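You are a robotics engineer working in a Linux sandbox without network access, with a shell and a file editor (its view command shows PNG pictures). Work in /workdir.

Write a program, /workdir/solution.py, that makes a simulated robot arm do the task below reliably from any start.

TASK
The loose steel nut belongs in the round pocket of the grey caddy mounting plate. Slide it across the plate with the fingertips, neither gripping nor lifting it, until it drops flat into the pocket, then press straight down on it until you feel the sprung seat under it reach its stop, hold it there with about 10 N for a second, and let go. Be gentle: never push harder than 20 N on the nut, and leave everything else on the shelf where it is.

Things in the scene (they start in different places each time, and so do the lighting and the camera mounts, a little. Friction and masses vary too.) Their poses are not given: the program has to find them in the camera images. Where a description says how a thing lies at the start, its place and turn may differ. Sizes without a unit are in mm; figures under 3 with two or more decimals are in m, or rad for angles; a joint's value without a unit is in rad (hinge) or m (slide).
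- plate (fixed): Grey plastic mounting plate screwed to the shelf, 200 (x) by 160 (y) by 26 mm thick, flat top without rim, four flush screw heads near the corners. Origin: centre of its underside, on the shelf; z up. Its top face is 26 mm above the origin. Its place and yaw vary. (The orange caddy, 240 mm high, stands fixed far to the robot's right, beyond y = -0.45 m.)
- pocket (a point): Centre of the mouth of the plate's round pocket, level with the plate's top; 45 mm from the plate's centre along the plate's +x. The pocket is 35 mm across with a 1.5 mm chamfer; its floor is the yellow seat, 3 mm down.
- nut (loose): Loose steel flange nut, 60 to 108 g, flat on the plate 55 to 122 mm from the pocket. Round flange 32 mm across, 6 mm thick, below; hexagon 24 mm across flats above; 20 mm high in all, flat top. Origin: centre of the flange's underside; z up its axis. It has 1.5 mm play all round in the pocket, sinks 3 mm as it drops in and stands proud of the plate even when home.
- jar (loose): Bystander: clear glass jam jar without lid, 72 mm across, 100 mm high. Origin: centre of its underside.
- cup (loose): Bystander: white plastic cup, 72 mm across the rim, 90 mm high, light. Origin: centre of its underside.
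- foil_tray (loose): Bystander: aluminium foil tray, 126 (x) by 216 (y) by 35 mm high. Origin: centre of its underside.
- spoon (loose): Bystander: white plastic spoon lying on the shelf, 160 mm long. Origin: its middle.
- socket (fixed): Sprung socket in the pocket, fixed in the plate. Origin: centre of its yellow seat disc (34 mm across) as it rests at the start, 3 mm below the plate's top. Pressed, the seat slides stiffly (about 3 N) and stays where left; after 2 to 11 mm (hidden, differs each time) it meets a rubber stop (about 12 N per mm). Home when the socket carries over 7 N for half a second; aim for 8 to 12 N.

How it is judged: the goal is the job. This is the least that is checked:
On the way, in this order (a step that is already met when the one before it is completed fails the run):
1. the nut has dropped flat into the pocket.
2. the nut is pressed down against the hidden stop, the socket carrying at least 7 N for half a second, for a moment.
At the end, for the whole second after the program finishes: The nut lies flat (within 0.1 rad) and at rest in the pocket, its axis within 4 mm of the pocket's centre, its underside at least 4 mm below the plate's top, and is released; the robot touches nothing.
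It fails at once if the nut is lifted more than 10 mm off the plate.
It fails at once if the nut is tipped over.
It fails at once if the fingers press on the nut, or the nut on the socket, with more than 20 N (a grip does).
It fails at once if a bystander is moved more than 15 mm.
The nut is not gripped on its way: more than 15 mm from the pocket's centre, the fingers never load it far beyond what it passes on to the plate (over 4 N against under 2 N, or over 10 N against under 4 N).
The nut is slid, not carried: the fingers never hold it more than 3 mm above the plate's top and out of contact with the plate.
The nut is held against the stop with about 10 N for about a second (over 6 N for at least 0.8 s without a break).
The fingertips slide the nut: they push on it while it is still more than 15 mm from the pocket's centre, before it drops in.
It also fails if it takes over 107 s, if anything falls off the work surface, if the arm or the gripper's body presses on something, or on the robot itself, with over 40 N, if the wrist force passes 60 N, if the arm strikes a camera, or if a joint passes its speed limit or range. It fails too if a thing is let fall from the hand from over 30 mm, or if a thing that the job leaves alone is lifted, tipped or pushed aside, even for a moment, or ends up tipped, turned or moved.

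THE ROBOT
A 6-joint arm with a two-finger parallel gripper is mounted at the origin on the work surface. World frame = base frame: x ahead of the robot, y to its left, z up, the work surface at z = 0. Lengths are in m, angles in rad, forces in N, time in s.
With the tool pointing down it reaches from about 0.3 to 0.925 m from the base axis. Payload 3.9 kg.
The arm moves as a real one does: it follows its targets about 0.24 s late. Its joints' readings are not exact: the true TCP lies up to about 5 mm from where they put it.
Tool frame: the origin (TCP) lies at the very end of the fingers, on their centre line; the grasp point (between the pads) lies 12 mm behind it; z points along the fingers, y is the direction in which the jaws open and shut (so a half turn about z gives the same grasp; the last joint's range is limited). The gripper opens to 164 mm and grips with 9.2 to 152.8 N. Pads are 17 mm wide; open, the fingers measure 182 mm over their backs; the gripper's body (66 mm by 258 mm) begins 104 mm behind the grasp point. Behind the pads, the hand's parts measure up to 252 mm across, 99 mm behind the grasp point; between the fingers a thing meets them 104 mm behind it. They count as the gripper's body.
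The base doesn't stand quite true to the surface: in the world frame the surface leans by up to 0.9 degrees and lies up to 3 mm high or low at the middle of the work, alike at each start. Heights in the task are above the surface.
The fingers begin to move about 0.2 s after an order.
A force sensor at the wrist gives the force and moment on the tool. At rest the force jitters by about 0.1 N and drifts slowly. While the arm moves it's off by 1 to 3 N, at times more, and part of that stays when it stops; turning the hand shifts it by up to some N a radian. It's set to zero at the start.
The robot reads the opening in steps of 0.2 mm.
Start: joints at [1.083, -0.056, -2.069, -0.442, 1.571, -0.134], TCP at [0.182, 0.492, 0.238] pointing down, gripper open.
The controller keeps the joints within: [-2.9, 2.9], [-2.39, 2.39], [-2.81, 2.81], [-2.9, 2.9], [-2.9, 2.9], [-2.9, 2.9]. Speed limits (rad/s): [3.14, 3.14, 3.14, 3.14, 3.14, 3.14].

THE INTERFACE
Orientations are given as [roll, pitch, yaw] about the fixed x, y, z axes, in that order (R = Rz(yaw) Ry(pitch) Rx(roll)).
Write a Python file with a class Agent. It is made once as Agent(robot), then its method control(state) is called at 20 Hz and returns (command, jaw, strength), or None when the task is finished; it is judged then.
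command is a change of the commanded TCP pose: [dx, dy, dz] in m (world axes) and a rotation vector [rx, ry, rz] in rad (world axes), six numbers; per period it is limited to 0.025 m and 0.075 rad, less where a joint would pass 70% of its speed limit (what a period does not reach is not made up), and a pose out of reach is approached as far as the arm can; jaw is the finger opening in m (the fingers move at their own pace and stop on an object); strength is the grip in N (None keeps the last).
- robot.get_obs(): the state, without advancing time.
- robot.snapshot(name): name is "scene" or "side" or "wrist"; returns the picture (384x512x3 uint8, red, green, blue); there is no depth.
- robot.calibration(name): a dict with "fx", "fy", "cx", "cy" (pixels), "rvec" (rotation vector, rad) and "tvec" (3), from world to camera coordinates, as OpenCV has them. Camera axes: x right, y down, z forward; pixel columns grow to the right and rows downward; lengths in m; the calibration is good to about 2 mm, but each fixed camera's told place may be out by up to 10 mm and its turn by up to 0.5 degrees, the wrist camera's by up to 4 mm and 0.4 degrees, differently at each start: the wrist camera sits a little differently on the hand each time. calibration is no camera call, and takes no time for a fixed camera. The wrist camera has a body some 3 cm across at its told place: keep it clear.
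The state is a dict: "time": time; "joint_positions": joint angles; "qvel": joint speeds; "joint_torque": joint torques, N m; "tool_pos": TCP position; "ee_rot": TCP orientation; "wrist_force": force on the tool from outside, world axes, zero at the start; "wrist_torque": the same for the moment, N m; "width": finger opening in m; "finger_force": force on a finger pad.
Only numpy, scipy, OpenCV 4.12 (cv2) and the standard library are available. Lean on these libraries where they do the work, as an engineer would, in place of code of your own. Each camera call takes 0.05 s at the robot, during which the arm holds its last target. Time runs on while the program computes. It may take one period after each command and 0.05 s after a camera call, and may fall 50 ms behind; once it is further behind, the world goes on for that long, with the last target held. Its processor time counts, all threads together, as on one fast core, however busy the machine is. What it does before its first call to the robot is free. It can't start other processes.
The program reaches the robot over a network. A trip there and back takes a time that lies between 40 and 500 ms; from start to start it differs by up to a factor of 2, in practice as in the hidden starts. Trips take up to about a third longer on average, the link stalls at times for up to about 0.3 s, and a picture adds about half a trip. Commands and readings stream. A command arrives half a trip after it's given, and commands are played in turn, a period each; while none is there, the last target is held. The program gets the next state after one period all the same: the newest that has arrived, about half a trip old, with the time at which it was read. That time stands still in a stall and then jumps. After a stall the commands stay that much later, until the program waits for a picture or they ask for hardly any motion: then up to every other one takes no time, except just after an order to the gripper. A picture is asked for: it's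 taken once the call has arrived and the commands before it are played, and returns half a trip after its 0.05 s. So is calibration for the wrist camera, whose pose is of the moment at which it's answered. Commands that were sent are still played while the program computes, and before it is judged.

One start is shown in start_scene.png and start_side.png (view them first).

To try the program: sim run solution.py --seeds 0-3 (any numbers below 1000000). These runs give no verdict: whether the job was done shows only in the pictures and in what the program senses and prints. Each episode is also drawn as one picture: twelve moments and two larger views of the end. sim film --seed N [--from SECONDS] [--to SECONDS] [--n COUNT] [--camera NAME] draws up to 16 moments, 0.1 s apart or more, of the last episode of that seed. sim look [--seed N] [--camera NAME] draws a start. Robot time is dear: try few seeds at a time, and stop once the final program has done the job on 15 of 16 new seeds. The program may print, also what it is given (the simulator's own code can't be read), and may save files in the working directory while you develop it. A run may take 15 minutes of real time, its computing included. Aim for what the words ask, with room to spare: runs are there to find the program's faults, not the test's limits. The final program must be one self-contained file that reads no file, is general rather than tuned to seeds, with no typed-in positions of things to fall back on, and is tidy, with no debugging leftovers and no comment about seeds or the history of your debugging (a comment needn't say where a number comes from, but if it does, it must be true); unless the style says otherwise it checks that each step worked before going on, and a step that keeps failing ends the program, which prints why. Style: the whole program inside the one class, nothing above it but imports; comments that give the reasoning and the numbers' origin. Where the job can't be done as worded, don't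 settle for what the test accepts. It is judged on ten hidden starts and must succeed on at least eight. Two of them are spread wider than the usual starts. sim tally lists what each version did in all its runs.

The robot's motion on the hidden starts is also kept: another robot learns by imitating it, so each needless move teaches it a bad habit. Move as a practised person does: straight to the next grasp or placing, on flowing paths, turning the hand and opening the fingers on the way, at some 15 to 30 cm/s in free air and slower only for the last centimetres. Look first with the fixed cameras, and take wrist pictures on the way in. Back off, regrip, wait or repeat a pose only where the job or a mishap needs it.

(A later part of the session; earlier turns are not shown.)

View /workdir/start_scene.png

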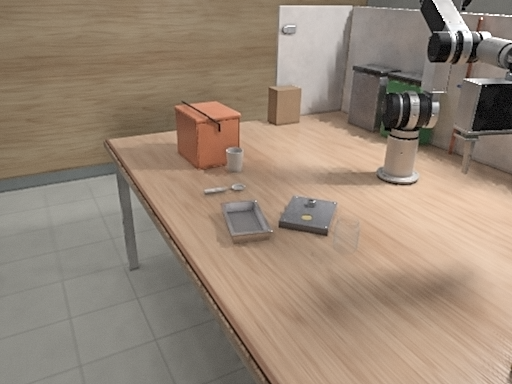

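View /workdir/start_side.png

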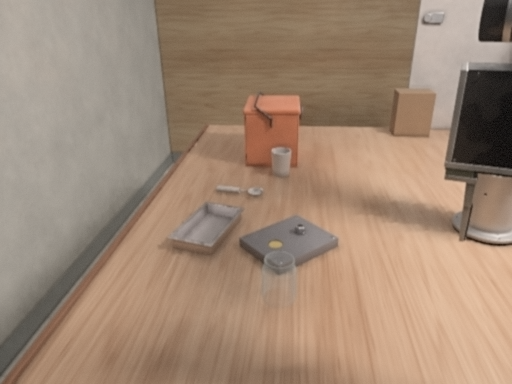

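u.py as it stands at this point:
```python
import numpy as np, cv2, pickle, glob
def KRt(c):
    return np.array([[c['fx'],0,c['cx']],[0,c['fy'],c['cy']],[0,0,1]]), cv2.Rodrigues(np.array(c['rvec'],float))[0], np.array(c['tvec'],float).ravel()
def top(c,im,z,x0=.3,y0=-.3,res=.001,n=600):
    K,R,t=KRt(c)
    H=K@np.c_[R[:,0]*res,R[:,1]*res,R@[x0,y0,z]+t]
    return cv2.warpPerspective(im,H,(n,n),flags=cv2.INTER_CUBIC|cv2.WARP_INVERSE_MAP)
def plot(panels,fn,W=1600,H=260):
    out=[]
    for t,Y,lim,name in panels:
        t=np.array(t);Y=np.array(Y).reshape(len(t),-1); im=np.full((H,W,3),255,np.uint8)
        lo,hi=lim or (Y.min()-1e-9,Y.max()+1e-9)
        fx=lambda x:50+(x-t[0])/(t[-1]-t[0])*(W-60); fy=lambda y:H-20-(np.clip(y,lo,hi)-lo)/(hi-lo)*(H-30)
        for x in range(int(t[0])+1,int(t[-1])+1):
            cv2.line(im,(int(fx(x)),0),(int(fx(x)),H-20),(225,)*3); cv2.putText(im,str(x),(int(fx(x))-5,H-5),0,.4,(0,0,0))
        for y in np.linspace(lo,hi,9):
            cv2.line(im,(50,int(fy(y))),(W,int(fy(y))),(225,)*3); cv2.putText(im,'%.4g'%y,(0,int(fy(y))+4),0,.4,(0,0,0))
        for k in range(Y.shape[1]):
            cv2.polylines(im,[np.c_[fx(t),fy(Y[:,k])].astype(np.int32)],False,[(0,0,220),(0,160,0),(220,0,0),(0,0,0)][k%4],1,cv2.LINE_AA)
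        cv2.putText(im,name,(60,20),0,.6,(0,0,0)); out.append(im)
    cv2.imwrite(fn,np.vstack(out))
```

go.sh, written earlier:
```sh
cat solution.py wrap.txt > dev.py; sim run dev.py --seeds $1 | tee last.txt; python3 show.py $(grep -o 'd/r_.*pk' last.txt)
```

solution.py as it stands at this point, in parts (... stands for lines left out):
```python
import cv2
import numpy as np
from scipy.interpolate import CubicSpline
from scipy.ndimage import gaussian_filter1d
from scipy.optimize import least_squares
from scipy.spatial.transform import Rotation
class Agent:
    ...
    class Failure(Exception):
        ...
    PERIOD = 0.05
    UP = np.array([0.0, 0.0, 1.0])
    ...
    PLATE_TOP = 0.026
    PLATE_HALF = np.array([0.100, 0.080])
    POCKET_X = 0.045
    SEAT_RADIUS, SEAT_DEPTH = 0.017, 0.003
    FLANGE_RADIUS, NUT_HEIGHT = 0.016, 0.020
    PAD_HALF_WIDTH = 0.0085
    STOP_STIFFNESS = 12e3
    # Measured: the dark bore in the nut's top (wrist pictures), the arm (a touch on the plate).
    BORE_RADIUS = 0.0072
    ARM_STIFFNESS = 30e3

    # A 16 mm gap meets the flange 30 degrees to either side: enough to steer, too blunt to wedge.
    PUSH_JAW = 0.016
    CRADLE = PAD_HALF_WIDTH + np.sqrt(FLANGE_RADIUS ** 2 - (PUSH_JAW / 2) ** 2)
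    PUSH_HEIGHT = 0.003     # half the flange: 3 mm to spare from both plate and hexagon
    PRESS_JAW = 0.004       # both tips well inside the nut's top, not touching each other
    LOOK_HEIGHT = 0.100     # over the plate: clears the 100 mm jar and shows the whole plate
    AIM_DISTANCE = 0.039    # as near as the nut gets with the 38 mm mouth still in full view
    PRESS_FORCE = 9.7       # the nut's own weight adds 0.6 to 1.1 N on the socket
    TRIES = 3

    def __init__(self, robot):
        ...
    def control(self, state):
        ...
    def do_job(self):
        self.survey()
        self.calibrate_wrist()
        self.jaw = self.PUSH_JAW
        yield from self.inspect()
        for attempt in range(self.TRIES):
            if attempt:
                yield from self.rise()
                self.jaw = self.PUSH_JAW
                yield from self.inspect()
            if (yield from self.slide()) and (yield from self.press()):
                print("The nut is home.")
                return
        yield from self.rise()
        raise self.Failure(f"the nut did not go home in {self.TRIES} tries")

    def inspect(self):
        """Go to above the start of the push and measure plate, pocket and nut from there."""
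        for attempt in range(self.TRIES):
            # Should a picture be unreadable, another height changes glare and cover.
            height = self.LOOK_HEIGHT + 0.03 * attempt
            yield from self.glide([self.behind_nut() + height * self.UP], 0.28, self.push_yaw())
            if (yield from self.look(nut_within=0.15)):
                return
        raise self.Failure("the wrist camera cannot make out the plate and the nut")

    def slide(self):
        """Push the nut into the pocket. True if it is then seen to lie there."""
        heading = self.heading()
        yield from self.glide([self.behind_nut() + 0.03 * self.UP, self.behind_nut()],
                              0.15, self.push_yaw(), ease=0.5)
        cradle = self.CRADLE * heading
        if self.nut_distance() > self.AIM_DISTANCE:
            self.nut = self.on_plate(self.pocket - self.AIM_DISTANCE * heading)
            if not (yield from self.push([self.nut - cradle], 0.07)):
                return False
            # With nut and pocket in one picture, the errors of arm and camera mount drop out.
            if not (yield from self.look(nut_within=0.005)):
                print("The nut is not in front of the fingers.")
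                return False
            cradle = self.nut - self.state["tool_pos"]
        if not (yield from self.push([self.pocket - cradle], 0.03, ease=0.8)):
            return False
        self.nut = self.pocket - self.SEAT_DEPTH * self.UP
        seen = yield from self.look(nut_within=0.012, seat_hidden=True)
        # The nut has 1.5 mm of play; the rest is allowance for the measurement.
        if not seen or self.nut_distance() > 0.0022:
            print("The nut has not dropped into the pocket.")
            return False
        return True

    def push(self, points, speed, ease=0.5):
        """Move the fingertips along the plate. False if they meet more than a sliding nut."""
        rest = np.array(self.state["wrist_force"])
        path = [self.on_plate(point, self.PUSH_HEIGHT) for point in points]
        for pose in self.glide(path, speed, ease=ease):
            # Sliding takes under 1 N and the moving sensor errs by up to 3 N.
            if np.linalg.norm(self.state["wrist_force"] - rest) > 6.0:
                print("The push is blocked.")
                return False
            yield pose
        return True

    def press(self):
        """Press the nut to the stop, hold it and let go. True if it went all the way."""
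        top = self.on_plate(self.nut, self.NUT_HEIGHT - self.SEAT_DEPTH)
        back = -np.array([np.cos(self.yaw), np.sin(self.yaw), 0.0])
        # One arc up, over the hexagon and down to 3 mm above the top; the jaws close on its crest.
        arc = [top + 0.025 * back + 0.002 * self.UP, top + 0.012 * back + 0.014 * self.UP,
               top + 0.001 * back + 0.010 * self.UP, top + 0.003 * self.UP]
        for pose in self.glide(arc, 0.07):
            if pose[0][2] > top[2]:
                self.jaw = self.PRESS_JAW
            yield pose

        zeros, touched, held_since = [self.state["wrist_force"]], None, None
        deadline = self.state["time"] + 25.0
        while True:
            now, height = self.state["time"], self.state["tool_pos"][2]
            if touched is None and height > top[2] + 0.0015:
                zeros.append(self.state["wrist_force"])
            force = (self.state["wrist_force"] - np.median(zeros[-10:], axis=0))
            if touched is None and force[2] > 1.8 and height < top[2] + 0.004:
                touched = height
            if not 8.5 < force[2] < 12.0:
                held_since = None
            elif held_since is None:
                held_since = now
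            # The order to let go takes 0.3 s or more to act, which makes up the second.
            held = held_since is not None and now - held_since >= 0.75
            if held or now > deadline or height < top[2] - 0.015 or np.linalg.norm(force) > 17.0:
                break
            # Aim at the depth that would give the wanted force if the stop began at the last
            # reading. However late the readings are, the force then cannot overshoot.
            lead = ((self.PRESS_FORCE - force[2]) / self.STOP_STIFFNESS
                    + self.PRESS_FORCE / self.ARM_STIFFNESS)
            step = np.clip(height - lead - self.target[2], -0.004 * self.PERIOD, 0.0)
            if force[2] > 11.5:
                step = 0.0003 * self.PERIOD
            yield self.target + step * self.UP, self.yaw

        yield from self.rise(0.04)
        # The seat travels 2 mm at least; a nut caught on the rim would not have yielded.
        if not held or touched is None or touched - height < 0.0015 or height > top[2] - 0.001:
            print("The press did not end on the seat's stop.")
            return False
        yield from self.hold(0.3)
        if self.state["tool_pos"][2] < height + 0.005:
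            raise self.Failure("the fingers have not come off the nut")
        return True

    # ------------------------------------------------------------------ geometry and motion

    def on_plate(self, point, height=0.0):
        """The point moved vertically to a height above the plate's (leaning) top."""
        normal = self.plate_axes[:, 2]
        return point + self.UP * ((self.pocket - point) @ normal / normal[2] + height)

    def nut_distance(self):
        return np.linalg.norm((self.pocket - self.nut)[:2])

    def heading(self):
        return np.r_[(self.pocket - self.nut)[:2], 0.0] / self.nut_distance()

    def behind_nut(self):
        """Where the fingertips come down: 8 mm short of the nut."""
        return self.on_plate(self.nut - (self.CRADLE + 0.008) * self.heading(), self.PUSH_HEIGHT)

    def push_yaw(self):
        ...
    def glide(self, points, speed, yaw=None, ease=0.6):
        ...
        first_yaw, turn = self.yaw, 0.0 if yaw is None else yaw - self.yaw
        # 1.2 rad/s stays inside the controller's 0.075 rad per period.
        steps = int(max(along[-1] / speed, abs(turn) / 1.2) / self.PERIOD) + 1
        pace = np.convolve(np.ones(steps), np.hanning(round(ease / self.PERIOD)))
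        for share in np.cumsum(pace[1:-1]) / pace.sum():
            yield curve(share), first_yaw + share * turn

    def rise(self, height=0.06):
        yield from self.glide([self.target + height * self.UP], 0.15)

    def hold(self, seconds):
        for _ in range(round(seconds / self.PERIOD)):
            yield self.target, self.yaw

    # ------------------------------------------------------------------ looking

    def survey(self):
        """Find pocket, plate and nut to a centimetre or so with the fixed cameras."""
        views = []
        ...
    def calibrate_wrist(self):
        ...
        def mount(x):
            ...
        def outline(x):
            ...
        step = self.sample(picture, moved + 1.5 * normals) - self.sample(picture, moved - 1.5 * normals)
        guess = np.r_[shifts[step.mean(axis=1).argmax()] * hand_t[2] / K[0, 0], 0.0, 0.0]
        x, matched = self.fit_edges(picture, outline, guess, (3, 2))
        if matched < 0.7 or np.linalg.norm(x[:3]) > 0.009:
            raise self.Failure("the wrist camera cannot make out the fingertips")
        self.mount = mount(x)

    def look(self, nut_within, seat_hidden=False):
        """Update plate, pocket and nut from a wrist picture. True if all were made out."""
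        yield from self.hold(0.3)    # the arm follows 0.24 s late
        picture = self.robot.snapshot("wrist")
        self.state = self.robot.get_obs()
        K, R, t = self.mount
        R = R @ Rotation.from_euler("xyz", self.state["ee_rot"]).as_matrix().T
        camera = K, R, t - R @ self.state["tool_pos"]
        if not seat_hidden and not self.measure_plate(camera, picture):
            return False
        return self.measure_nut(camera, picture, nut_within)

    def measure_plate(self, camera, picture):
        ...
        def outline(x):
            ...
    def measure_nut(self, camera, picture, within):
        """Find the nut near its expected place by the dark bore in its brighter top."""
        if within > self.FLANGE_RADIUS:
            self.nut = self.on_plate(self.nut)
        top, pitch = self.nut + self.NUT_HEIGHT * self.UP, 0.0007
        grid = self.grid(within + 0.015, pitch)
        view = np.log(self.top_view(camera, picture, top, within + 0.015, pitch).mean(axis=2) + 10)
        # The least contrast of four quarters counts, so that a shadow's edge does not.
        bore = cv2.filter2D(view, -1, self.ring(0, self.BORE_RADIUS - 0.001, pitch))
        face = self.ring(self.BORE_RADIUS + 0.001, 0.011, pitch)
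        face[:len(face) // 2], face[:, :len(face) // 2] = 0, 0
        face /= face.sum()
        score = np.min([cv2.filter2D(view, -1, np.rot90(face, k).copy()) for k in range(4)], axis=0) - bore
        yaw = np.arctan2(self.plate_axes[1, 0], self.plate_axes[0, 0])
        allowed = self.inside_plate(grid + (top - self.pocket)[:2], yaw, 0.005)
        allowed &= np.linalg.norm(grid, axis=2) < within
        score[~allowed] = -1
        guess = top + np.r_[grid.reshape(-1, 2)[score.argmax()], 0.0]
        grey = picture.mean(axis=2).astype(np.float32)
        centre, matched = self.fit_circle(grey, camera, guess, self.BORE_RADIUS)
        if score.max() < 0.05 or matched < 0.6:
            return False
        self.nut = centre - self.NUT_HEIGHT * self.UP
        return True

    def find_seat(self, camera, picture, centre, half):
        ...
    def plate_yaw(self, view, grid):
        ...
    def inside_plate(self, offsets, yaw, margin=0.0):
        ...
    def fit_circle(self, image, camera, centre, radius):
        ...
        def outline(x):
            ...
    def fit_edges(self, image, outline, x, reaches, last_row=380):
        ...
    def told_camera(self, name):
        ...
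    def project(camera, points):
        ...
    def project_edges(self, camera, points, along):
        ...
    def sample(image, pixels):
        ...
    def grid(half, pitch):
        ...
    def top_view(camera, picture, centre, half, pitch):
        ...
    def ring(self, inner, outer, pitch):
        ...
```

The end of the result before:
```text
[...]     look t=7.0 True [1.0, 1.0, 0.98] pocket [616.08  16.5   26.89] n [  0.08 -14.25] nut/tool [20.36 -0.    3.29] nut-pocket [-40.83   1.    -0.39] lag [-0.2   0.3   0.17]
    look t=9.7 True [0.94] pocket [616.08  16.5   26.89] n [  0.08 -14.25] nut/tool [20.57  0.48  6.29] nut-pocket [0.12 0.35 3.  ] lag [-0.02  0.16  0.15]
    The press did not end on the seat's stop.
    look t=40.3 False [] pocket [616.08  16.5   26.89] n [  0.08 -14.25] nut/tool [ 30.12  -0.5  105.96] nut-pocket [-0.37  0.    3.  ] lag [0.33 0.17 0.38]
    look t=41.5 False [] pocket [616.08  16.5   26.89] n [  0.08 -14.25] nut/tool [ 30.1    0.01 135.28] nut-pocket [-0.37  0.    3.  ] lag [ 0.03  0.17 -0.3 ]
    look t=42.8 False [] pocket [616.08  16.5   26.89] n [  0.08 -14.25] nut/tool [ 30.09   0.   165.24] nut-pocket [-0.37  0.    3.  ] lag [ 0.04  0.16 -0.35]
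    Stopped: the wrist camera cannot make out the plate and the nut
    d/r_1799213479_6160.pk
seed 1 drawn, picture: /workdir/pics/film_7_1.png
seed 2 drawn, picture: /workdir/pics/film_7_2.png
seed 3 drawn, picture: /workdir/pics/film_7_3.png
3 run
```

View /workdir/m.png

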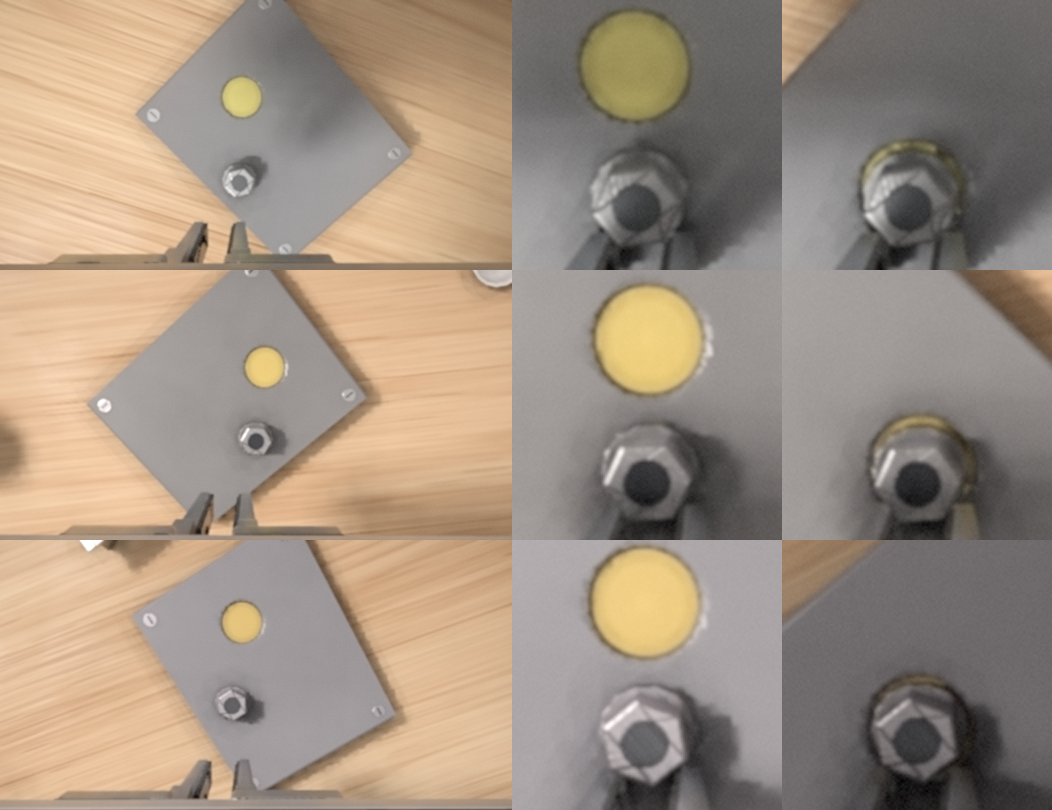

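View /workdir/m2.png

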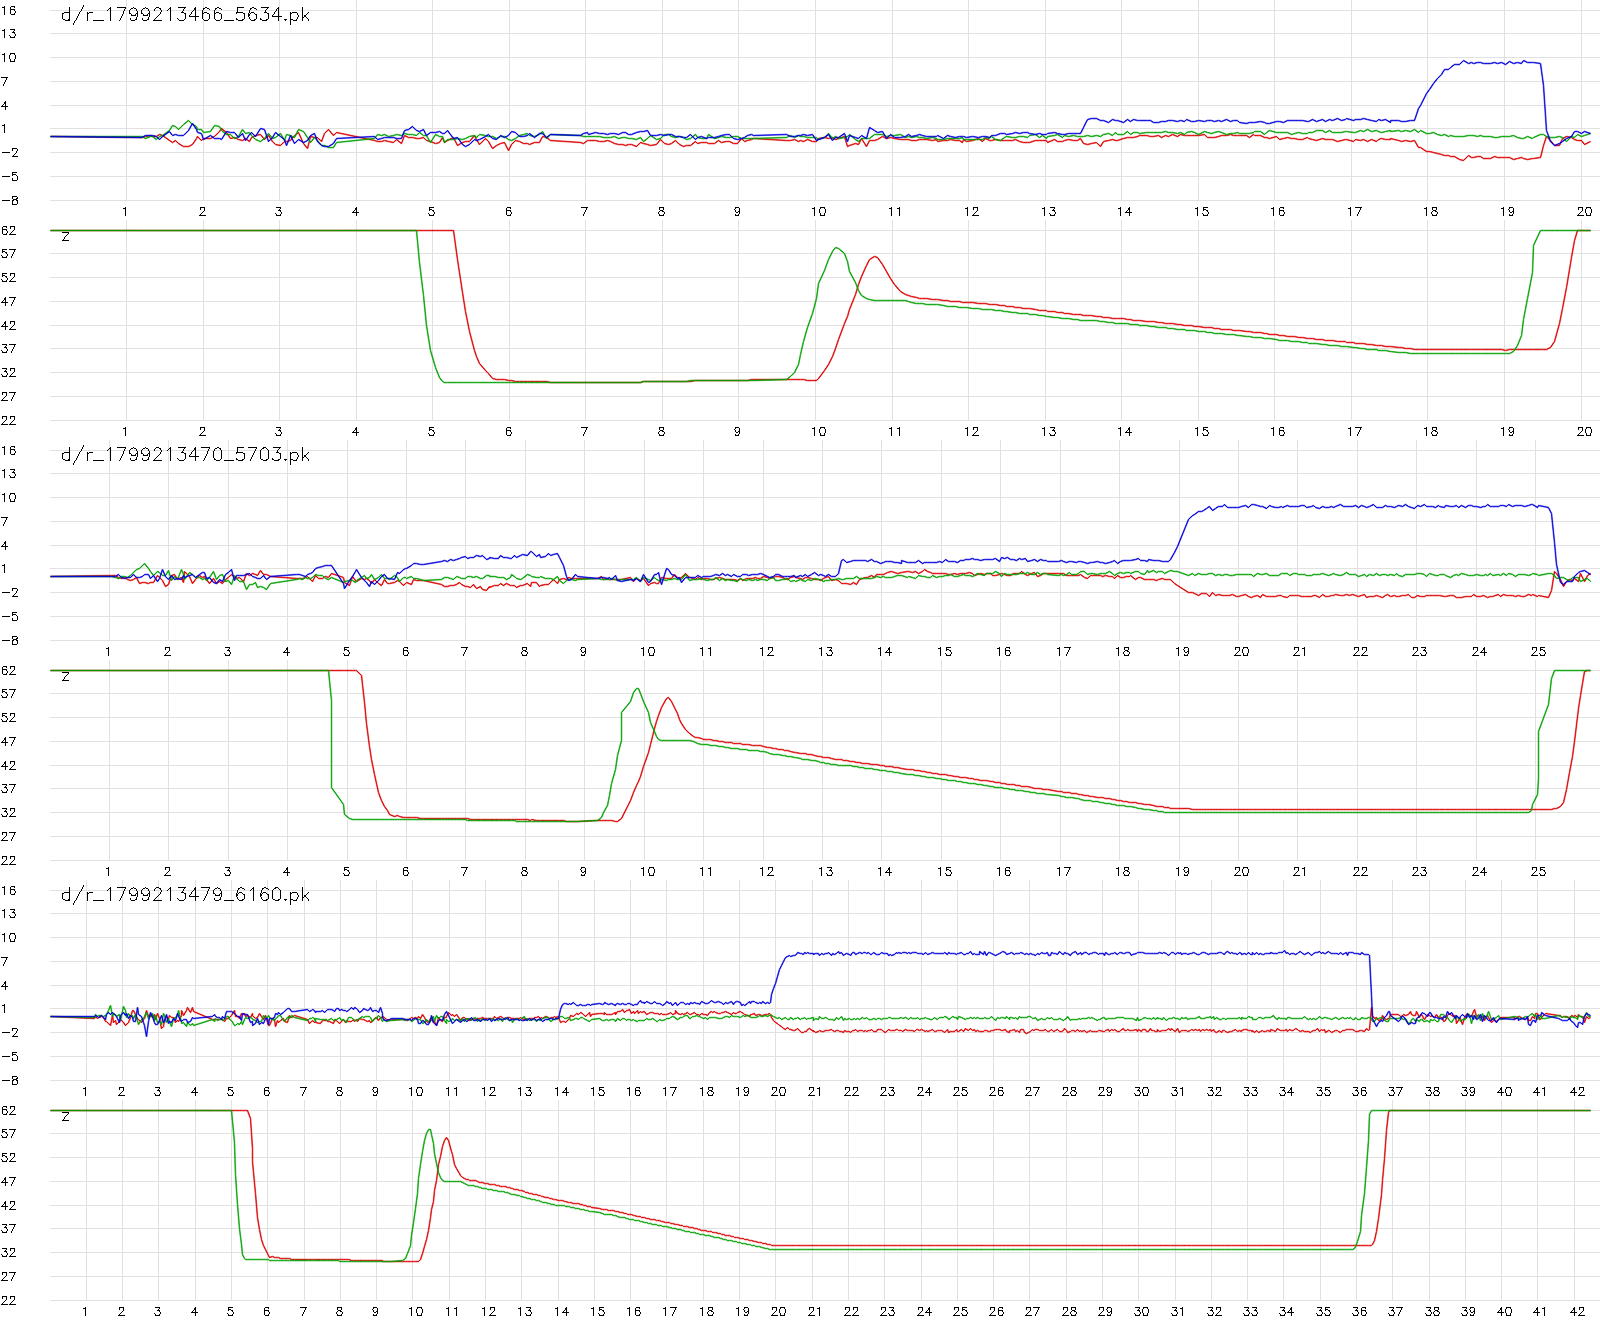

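```bash
cd /workdir; cat > det.py <<'E'
from u import *
import sys
np.set_printoptions(precision=2,suppress=True,linewidth=170)
for f in sys.argv[1:]:
    D=pickle.load(open(f,'rb')); L=D['log']; ev=D['ev']
    t=np.array([l[0]['time'] for l in L]); X=np.array([l[0]['tool_pos'] for l in L]); C=np.array([l[1] for l in L]);F=np.array([l[0]['wrist_force'] for l in L]);W=np.array([l[0]['width'] for l in L])
    te,p,n,A=ev[2]; top=p[2]+.017
    k=np.flatnonzero((t>te+2)&(F[:,2]>1.2)&(X[:,2]<top+.003))[0]; print(f,'touch',(X[k,2]-top)*1e3)
    h=(p-ev[0][2]);h[2]=0;h/=np.linalg.norm(h)
    if f==sys.argv[2]:
      for i in np.flatnonzero((t>ev[0][0]+1)&(t<te+2))[::2]: print('%.2f s=%.2f z=%.2f w=%.1f'%(t[i],(X[i]-p)@h*1e3,(X[i]-p)@A[:,2]*1e3,W[i]*1e3),F[i])
    j=np.flatnonzero(F[:,2]>6)[-8]; print('defl',(X[j]-C[j])*1e3,F[j])
E
python3 det.py $(grep -o 'd/r_.*pk' last.txt)
```

```text
d/r_1799213466_5634.pk touch -0.20098057582784018
defl [ 0.7   0.15 -0.87] [-2.77 -0.07  9.37]
d/r_1799213470_5703.pk touch -0.9933727935577535
5.04 s=-93.38 z=51.59 w=16.1 [-1.16 -0.42 -0.43]
5.13 s=-93.15 z=44.47 w=16.1 [-0.47 -0.71  0.61]
5.24 s=-93.06 z=33.45 w=16.1 [-0.29 -0.14 -0.06]
5.33 s=-93.20 z=23.43 w=16.1 [-0.29 -0.26 -0.78]
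5.42 s=-93.44 z=15.74 w=16.1 [-0.81  0.24 -0.59]
5.53 s=-93.66 z=8.89 w=16.1 [-0.81 -0.08 -0.48]
5.63 s=-93.21 z=6.01 w=16.1 [-0.31 -0.24  0.34]
5.72 s=-92.67 z=4.27 w=16.1 [-0.92 -0.36 -0.21]
5.84 s=-87.21 z=3.96 w=16.1 [-0.47 -0.17  0.5 ]
5.94 s=-81.81 z=3.74 w=16.1 [-1.18 -0.1   0.95]
6.00 s=-78.32 z=3.71 w=16.1 [-0.73 -0.18  1.  ]
6.12 s=-71.12 z=3.62 w=16.1 [-0.4  -0.27  1.6 ]
6.24 s=-66.05 z=3.55 w=16.1 [-0.46 -0.41  1.59]
6.58 s=-61.51 z=3.44 w=16.1 [-0.95 -0.31  1.91]
6.68 s=-61.30 z=3.42 w=16.1 [-1.2  -0.08  1.97]
6.78 s=-61.20 z=3.42 w=16.1 [-1.1  -0.4   2.07]
6.89 s=-61.11 z=3.43 w=16.1 [-0.76 -0.09  2.36]
6.99 s=-60.96 z=3.40 w=16.1 [-1.22 -0.18  2.49]
7.08 s=-60.58 z=3.40 w=16.1 [-1.35  0.05  2.42]
7.18 s=-59.70 z=3.39 w=16.1 [-1.47 -0.04  2.68]
7.28 s=-58.23 z=3.39 w=16.1 [-1.57 -0.19  2.61]
7.39 s=-55.99 z=3.37 w=16.1 [-1.29  0.16  2.3 ]
7.48 s=-53.69 z=3.38 w=16.1 [-1.15 -0.    2.26]
7.58 s=-50.97 z=3.35 w=16.1 [-0.84 -0.1   2.71]
7.67 s=-48.37 z=3.33 w=16.1 [-0.85 -0.41  2.42]
7.78 s=-45.46 z=3.33 w=16.1 [-1.07  0.32  2.25]
7.85 s=-43.27 z=3.30 w=16.1 [-1.33 -0.23  2.44]
7.96 s=-40.08 z=3.28 w=16.1 [-1.16 -0.24  2.86]
8.09 s=-36.17 z=3.26 w=16.1 [-1.18  0.14  3.22]
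8.19 s=-33.21 z=3.24 w=16.1 [-0.68 -0.11  2.51]
8.26 s=-31.24 z=3.23 w=16.1 [-1.08  0.01  2.38]
8.38 s=-27.67 z=3.21 w=16.1 [-1.05 -0.21  2.96]
8.47 s=-25.31 z=3.19 w=16.1 [-0.39 -0.39  2.82]
8.57 s=-23.30 z=3.22 w=16.1 [-0.34 -0.51  2.41]
8.69 s=-21.60 z=3.03 w=16.1 [-0.38 -0.53  0.02]
8.78 s=-20.93 z=2.91 w=16.1 [-0.26 -0.4  -0.34]
8.88 s=-20.33 z=2.99 w=16.1 [-0.19 -0.42 -0.03]
9.28 s=-19.74 z=3.13 w=16.1 [ 0.08 -0.39 -0.13]
9.38 s=-19.71 z=3.14 w=16.1 [-0.22 -0.37 -0.18]
9.45 s=-19.71 z=3.15 w=16.1 [-0.35 -0.21 -0.3 ]
9.56 s=-19.93 z=3.03 w=16.1 [-0.36 -0.52 -0.52]
9.62 s=-19.95 z=3.59 w=16.1 [-0.38 -0.34 -0.63]
9.77 s=-21.58 z=7.37 w=16.1 [-0.13 -0.4  -0.36]
9.87 s=-23.26 z=10.50 w=16.1 [-0.26 -0.15 -0.18]
9.93 s=-24.23 z=12.43 w=16.1 [-0.52 -0.62 -0.64]
10.07 s=-25.66 z=17.53 w=10.1 [-1.08 -0.33 -0.75]
10.18 s=-23.08 z=22.45 w=4.8 [-0.74 -0.09  0.23]
10.24 s=-20.06 z=25.38 w=4.2 [-0.87 -0.53  0.49]
10.37 s=-12.62 z=28.93 w=4.0 [-0.25 -0.54  1.  ]
10.47 s=-7.47 z=28.36 w=4.0 [-0.22 -0.37  0.31]
10.56 s=-5.06 z=25.69 w=4.0 [-0.05 -0.32 -0.2 ]
10.63 s=-3.68 z=23.71 w=4.0 [-0.15 -0.3  -0.78]
10.77 s=-2.25 z=21.52 w=4.0 [-0.04 -0.44 -0.12]
10.87 s=-1.72 z=20.79 w=4.0 [-0.37 -0.4  -0.16]
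10.97 s=-1.46 z=20.45 w=4.0 [-0.35 -0.26 -0.06]
11.06 s=-1.32 z=20.32 w=4.0 [-0.25 -0.5  -0.  ]
11.17 s=-1.25 z=20.14 w=4.0 [-0.36 -0.4   0.12]
defl [0.7  0.01 0.25] [-2.33  0.22  9.06]
d/r_1799213479_6160.pk touch -1.0223734927947217
defl [0.64 0.11 0.24] [-1.87 -0.13  7.99]
```

```bash
cd /workdir; python3 - <<'E'
s=open('solution.py').read()
def rep(a,b):
    global s
    assert s.count(a)==1,a
    s=s.replace(a,b)
rep('''    # Measured: the dark bore in the nut's top (wrist pictures), the arm (a touch on the plate).
    BORE_RADIUS = 0.0072
    ARM_STIFFNESS = 30e3
''','''    # Measured in trials.
    BORE_RADIUS = 0.0072    # the dark bore in the nut's top
    CRADLE = 0.0205         # from the TCP to the centre of a nut that touches both fingertips
    ARM_GIVE = 0.0005       # how far the arm stays above its target while it presses with 10 N
''')
rep('''    CRADLE = PAD_HALF_WIDTH + np.sqrt(FLANGE_RADIUS ** 2 - (PUSH_JAW / 2) ** 2)
    PUSH_HEIGHT = 0.003     # half the flange: 3 mm to spare from both plate and hexagon
''','''    # The tips stay below the 3 mm that the flange stands proud in the pocket. They climb a
    # little as they go, since sinking pads would drag the nut down onto the plate.
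    LAND_HEIGHT, PUSH_HEIGHT = 0.0017, 0.0023
''')
a=s.index("        yield from self.inspect()\n        for attempt"); b=s.index("    def push(self")
s=s[:a]+'''        for attempt in range(self.TRIES):
            yield from self.inspect(plate_known=attempt > 0)
            if (self.nut_in_pocket() or (yield from self.slide())) and (yield from self.press()):
                print("The nut is home.")
                return
            yield from self.rise(0.05)
            self.jaw = self.PUSH_JAW
        raise self.Failure(f"the nut did not go home in {self.TRIES} tries")

    def inspect(self, plate_known):
        """Go to above the start of the push and measure the nut (and plate) from there."""
        for attempt in range(self.TRIES):
            # Should a picture be unreadable, another height changes glare and cover.
            above = self.behind_nut() + (self.LOOK_HEIGHT + 0.03 * attempt) * self.UP
            yield from self.glide([above], 0.29, self.push_yaw(), ease=0.9)
            self.nut = self.on_plate(self.nut)
            if (yield from self.look(0.15, plate_known, settled=0.004)):
                return
        raise self.Failure("the wrist camera cannot make out the plate and the nut")

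    def slide(self):
        """Come down behind the nut and push it into the pocket. True if it is seen to lie there."""
        heading, start = self.heading(), self.behind_nut()
        yield from self.glide([start + 0.03 * self.UP, start], 0.16, self.push_yaw(), ease=0.7)
        cradle = self.CRADLE * heading
        if self.nut_distance() > self.AIM_DISTANCE:
            self.nut = self.on_plate(self.pocket - self.AIM_DISTANCE * heading)
            if not (yield from self.push(self.nut - cradle, 0.07, ease=0.6)):
                return False
            # With nut and pocket in one picture, the errors of arm and camera mount drop out.
            if not (yield from self.look(0.005, plate_known=False)):
                print("The nut is not seen in front of the fingers.")
                return False
            cradle = self.nut - self.state["tool_pos"]
        # The second round is a nudge for a nut that has stopped short.
        for _ in range(2):
            # 0.6 mm past the centre: the nut's rear clears the rim, its front stays off the wall.
            if not (yield from self.push(self.pocket + 0.0006 * heading - cradle, 0.035, ease=0.8)):
                return False
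            self.nut = self.pocket - self.SEAT_DEPTH * self.UP
            if not (yield from self.look(0.012, plate_known=True)):
                break
            if self.nut_in_pocket():
                return True
            if self.heading() @ heading < 0.8:
                break
            cradle = self.nut - self.state["tool_pos"]
        print("The nut has not dropped into the pocket.")
        return False

'''+s[b:]
rep("def push(self, points, speed, ease=0.5):","def push(self, point, speed, ease):")
rep('''        path = [self.on_plate(point, self.PUSH_HEIGHT) for point in points]
        for pose in self.glide(path, speed, ease=ease):''','''        for pose in self.glide([self.on_plate(point, self.PUSH_HEIGHT)], speed, ease=ease):''')
a=s.index("        zeros, touched"); b=s.index("    # ------------------------------------------------------------------ geometry")
s=s[:a]+'''        zeros, give, held_since = [self.state["wrist_force"]], self.ARM_GIVE, None
        now = self.state["time"]
        deadline = now + 25.0
        while True:
            elapsed, now = self.state["time"] - now, self.state["time"]
            height = self.state["tool_pos"][2]
            # The sensor's zero shifts with every move, so it is taken just before contact.
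            if height > top[2] + 0.0015:
                zeros.append(self.state["wrist_force"])
            force = self.state["wrist_force"] - np.median(zeros[-20:], axis=0)
            shortfall = self.PRESS_FORCE - force[2]
            if abs(shortfall) > 1.7:
                held_since = None
            elif held_since is None:
                held_since = now
            # The order to let go takes 0.3 s or more to act, which makes up the second.
            held = held_since is not None and now - held_since >= 0.75
            if held or now > deadline or height < top[2] - 0.015 or np.linalg.norm(force) > 16.0:
                break
            # Aim at the depth that would give the wanted force if the stop began at the last
            # reading: however late the readings are, the force then cannot run away. On the
            # stop (well over the seat's 3 N) the arm's give is trimmed slowly.
            if force[2] > 5.0:
                give += 3e-5 * np.clip(shortfall, -2.0, 2.0) * min(elapsed, 0.1)
            aim = height - shortfall / self.STOP_STIFFNESS - give
            # Only downward while the force is in bounds, for the joints have slack on reversing.
            step = np.clip(aim - self.target[2], -0.005 * self.PERIOD, 0.0)
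            if shortfall < -1.5:
                step = 0.0004 * self.PERIOD
            yield self.target + step * self.UP, self.yaw

        # The seat travels 2 mm at least; a nut caught on the rim would not have yielded.
        if not held or height > top[2] - 0.001:
            print("The press did not end on the seat's stop.")
            return False
        yield from self.rise(0.05)
        yield from self.settle(0.02)
        return True

'''+s[b:]
rep('''    def heading(self):''','''    def nut_in_pocket(self):
        """The nut has 1.5 mm of play; the rest is allowance for the measurement."""
        return self.nut_distance() < 0.002

    def heading(self):
        """The direction of the push (the hand's own, once there is nowhere left to push)."""
        if self.nut_in_pocket():
            return np.array([np.cos(self.yaw), np.sin(self.yaw), 0.0])''')
rep("self.heading(), self.PUSH_HEIGHT)","self.heading(), self.LAND_HEIGHT)")
rep("back = -np.array([np.cos(self.yaw), np.sin(self.yaw), 0.0])","back = -self.heading()")
rep("def rise(self, height=0.06)","def rise(self, height)")
rep('''    def hold(self, seconds):
        for _ in range(round(seconds / self.PERIOD)):
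            yield self.target, self.yaw
''','''    def settle(self, within):
        """Hold the target until the arm, which follows late, is read to be that near to it."""
        deadline = self.state["time"] + 3.0
        while np.linalg.norm(self.state["tool_pos"] - self.target) > within:
            if self.state["time"] > deadline:
                raise self.Failure("the arm does not reach its target")
            yield self.target, self.yaw
''')
rep("def look(self, nut_within, seat_hidden=False):","def look(self, nut_within, plate_known, settled=0.0015):")
rep("        yield from self.hold(0.3)    # the arm follows 0.24 s late\n","        # The picture is taken a network trip after this reading; by then the arm is all but still.\n        yield from self.settle(settled)\n")
rep("if not seat_hidden and","if not plate_known and")
rep('''        if within > self.FLANGE_RADIUS:
            self.nut = self.on_plate(self.nut)
''','')
open('solution.py','w').write(s)
E
sed -i 's/(F\[:,2\]>2)/(F[:,2]>1.2)/; s/\[0\]+1.2; top/[0]+1.8; top/' wrap.txt
bash go.sh 2-5
```

View /workdir/m.png

View /workdir/m2.png

```text
seed 2: ran (21.41 s, 0.17 s of it while the program computed)
  peaks (forces smoothed over 0.04 s; joint_speed as a share of its limit): {'wrist_N': 11.34, 'joint_speed': 0.21}
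  printed:
    look t=4.3 True [1.0, 0.97, 1.0, 1.0] pocket [569.78  13.42  27.49] n [-0.53 -2.32] nut/tool [ 25.23  19.52 101.95] nut-pocket [-63.89  -7.34   1.45] lag [-0.13  0.51  0.24]
    look t=7.2 True [1.0, 1.0, 1.0] pocket [569.88  14.29  26.92] n [ 2.01 -5.53] nut/tool [20.99  0.03  2.46] nut-pocket [-38.53   0.76  -0.59] lag [-0.09  0.17  0.14]
    look t=9.4 True [1.0] pocket [569.88  14.29  26.92] n [ 2.01 -5.53] nut/tool [19.82  0.04  5.53] nut-pocket [-0.7  -0.13  3.  ] lag [-0.1   0.16  0.16]
    The nut is home.
    touch -0.85 bottom -11.26  Fmax [-3.15 -0.   11.37] >6N for 1.41
    d/r_1799213594_5698.pk
seed 3: ran (22.29 s, 0.17 s of it while the program computed)
  peaks (forces smoothed over 0.04 s; joint_speed as a share of its limit): {'wrist_N': 9.42, 'joint_speed': 0.2}
  printed:
    look t=4.5 True [1.0, 1.0, 1.0, 1.0] pocket [615.49  16.34  27.34] n [ -3.   -15.12] nut/tool [ 26.39   0.65 101.97] nut-pocket [-71.02  -7.42   1.3 ] lag [-0.09  0.44  0.26]
    look t=7.7 True [1.0, 1.0, 0.98] pocket [615.72  16.73  26.93] n [ 0.43 -9.67] nut/tool [21.03  0.19  2.57] nut-pocket [-38.54   0.46  -0.59] lag [0.04 0.18 0.18]
    look t=10.0 True [0.96] pocket [615.72  16.73  26.93] n [ 0.43 -9.67] nut/tool [20.1   0.64  5.59] nut-pocket [-0.45  0.29  3.  ] lag [-0.03  0.2   0.18]
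    The nut is home.
    touch -1.05 bottom -10.50  Fmax [-1.97 -0.24  9.31] >6N for 1.33
    d/r_1799213594_6157.pk
seed 4: ran (22.61 s, 0.23 s of it while the program computed)
  peaks (forces smoothed over 0.04 s; joint_speed as a share of its limit): {'wrist_N': 10.02, 'joint_speed': 0.23}
  printed:
    look t=5.1 True [1.0, 1.0, 1.0, 1.0] pocket [ 573.28 -107.73   25.06] n [ 8.91 -8.37] nut/tool [ 26.96  -1.73 101.93] nut-pocket [-62.21  -8.12  -0.98] lag [-0.03  0.4   0.22]
    look t=8.1 True [1.0, 1.0, 1.0] pocket [ 573.76 -107.18   25.5 ] n [15.53 -3.64] nut/tool [20.86 -0.1   2.69] nut-pocket [-38.97   0.41  -0.01] lag [-0.    0.17  0.15]
    look t=10.5 True [1.0] pocket [ 573.76 -107.18   25.5 ] n [15.53 -3.64] nut/tool [20.3  -0.03  5.79] nut-pocket [-0.05 -0.09  3.  ] lag [-0.03  0.18  0.16]
    The nut is home.
    touch -0.45 bottom -9.90  Fmax [-1.73  1.35 10.13] >6N for 1.33
    d/r_1799213594_5737.pk
seed 5: ran (21.94 s, 0.21 s of it while the program computed)
  peaks (forces smoothed over 0.04 s; joint_speed as a share of its limit): {'wrist_N': 10.32, 'joint_speed': 0.23}
  printed:
    look t=4.5 True [0.98, 0.95, 1.0, 0.9] pocket [544.11 -60.74  25.7 ] n [  4.36 -22.96] nut/tool [ 27.83  -5.42 101.96] nut-pocket [-82.52  -8.28  -0.35] lag [-0.14  0.62  0.24]
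    look t=7.7 True [1.0, 1.0, 1.0] pocket [544.04 -60.02  26.31] n [  5.6  -18.87] nut/tool [20.89  0.12  2.71] nut-pocket [-38.4    0.63   0.12] lag [-0.06  0.17  0.15]
    look t=10.0 True [1.0] pocket [544.04 -60.02  26.31] n [  5.6  -18.87] nut/tool [20.35  0.55  5.7 ] nut-pocket [-0.11  0.29  3.  ] lag [-0.11  0.18  0.14]
    The nut is home.
    touch -0.78 bottom -11.32  Fmax [-1.35 -0.01 10.49] >6N for 1.26
    d/r_1799213593_5440.pk
seed 2 drawn, picture: /workdir/pics/film_11_2.png
seed 3 drawn, picture: /workdir/pics/film_11_3.png
seed 4 drawn, picture: /workdir/pics/film_11_4.png
seed 5 drawn, picture: /workdir/pics/film_11_5.png
4 run
```

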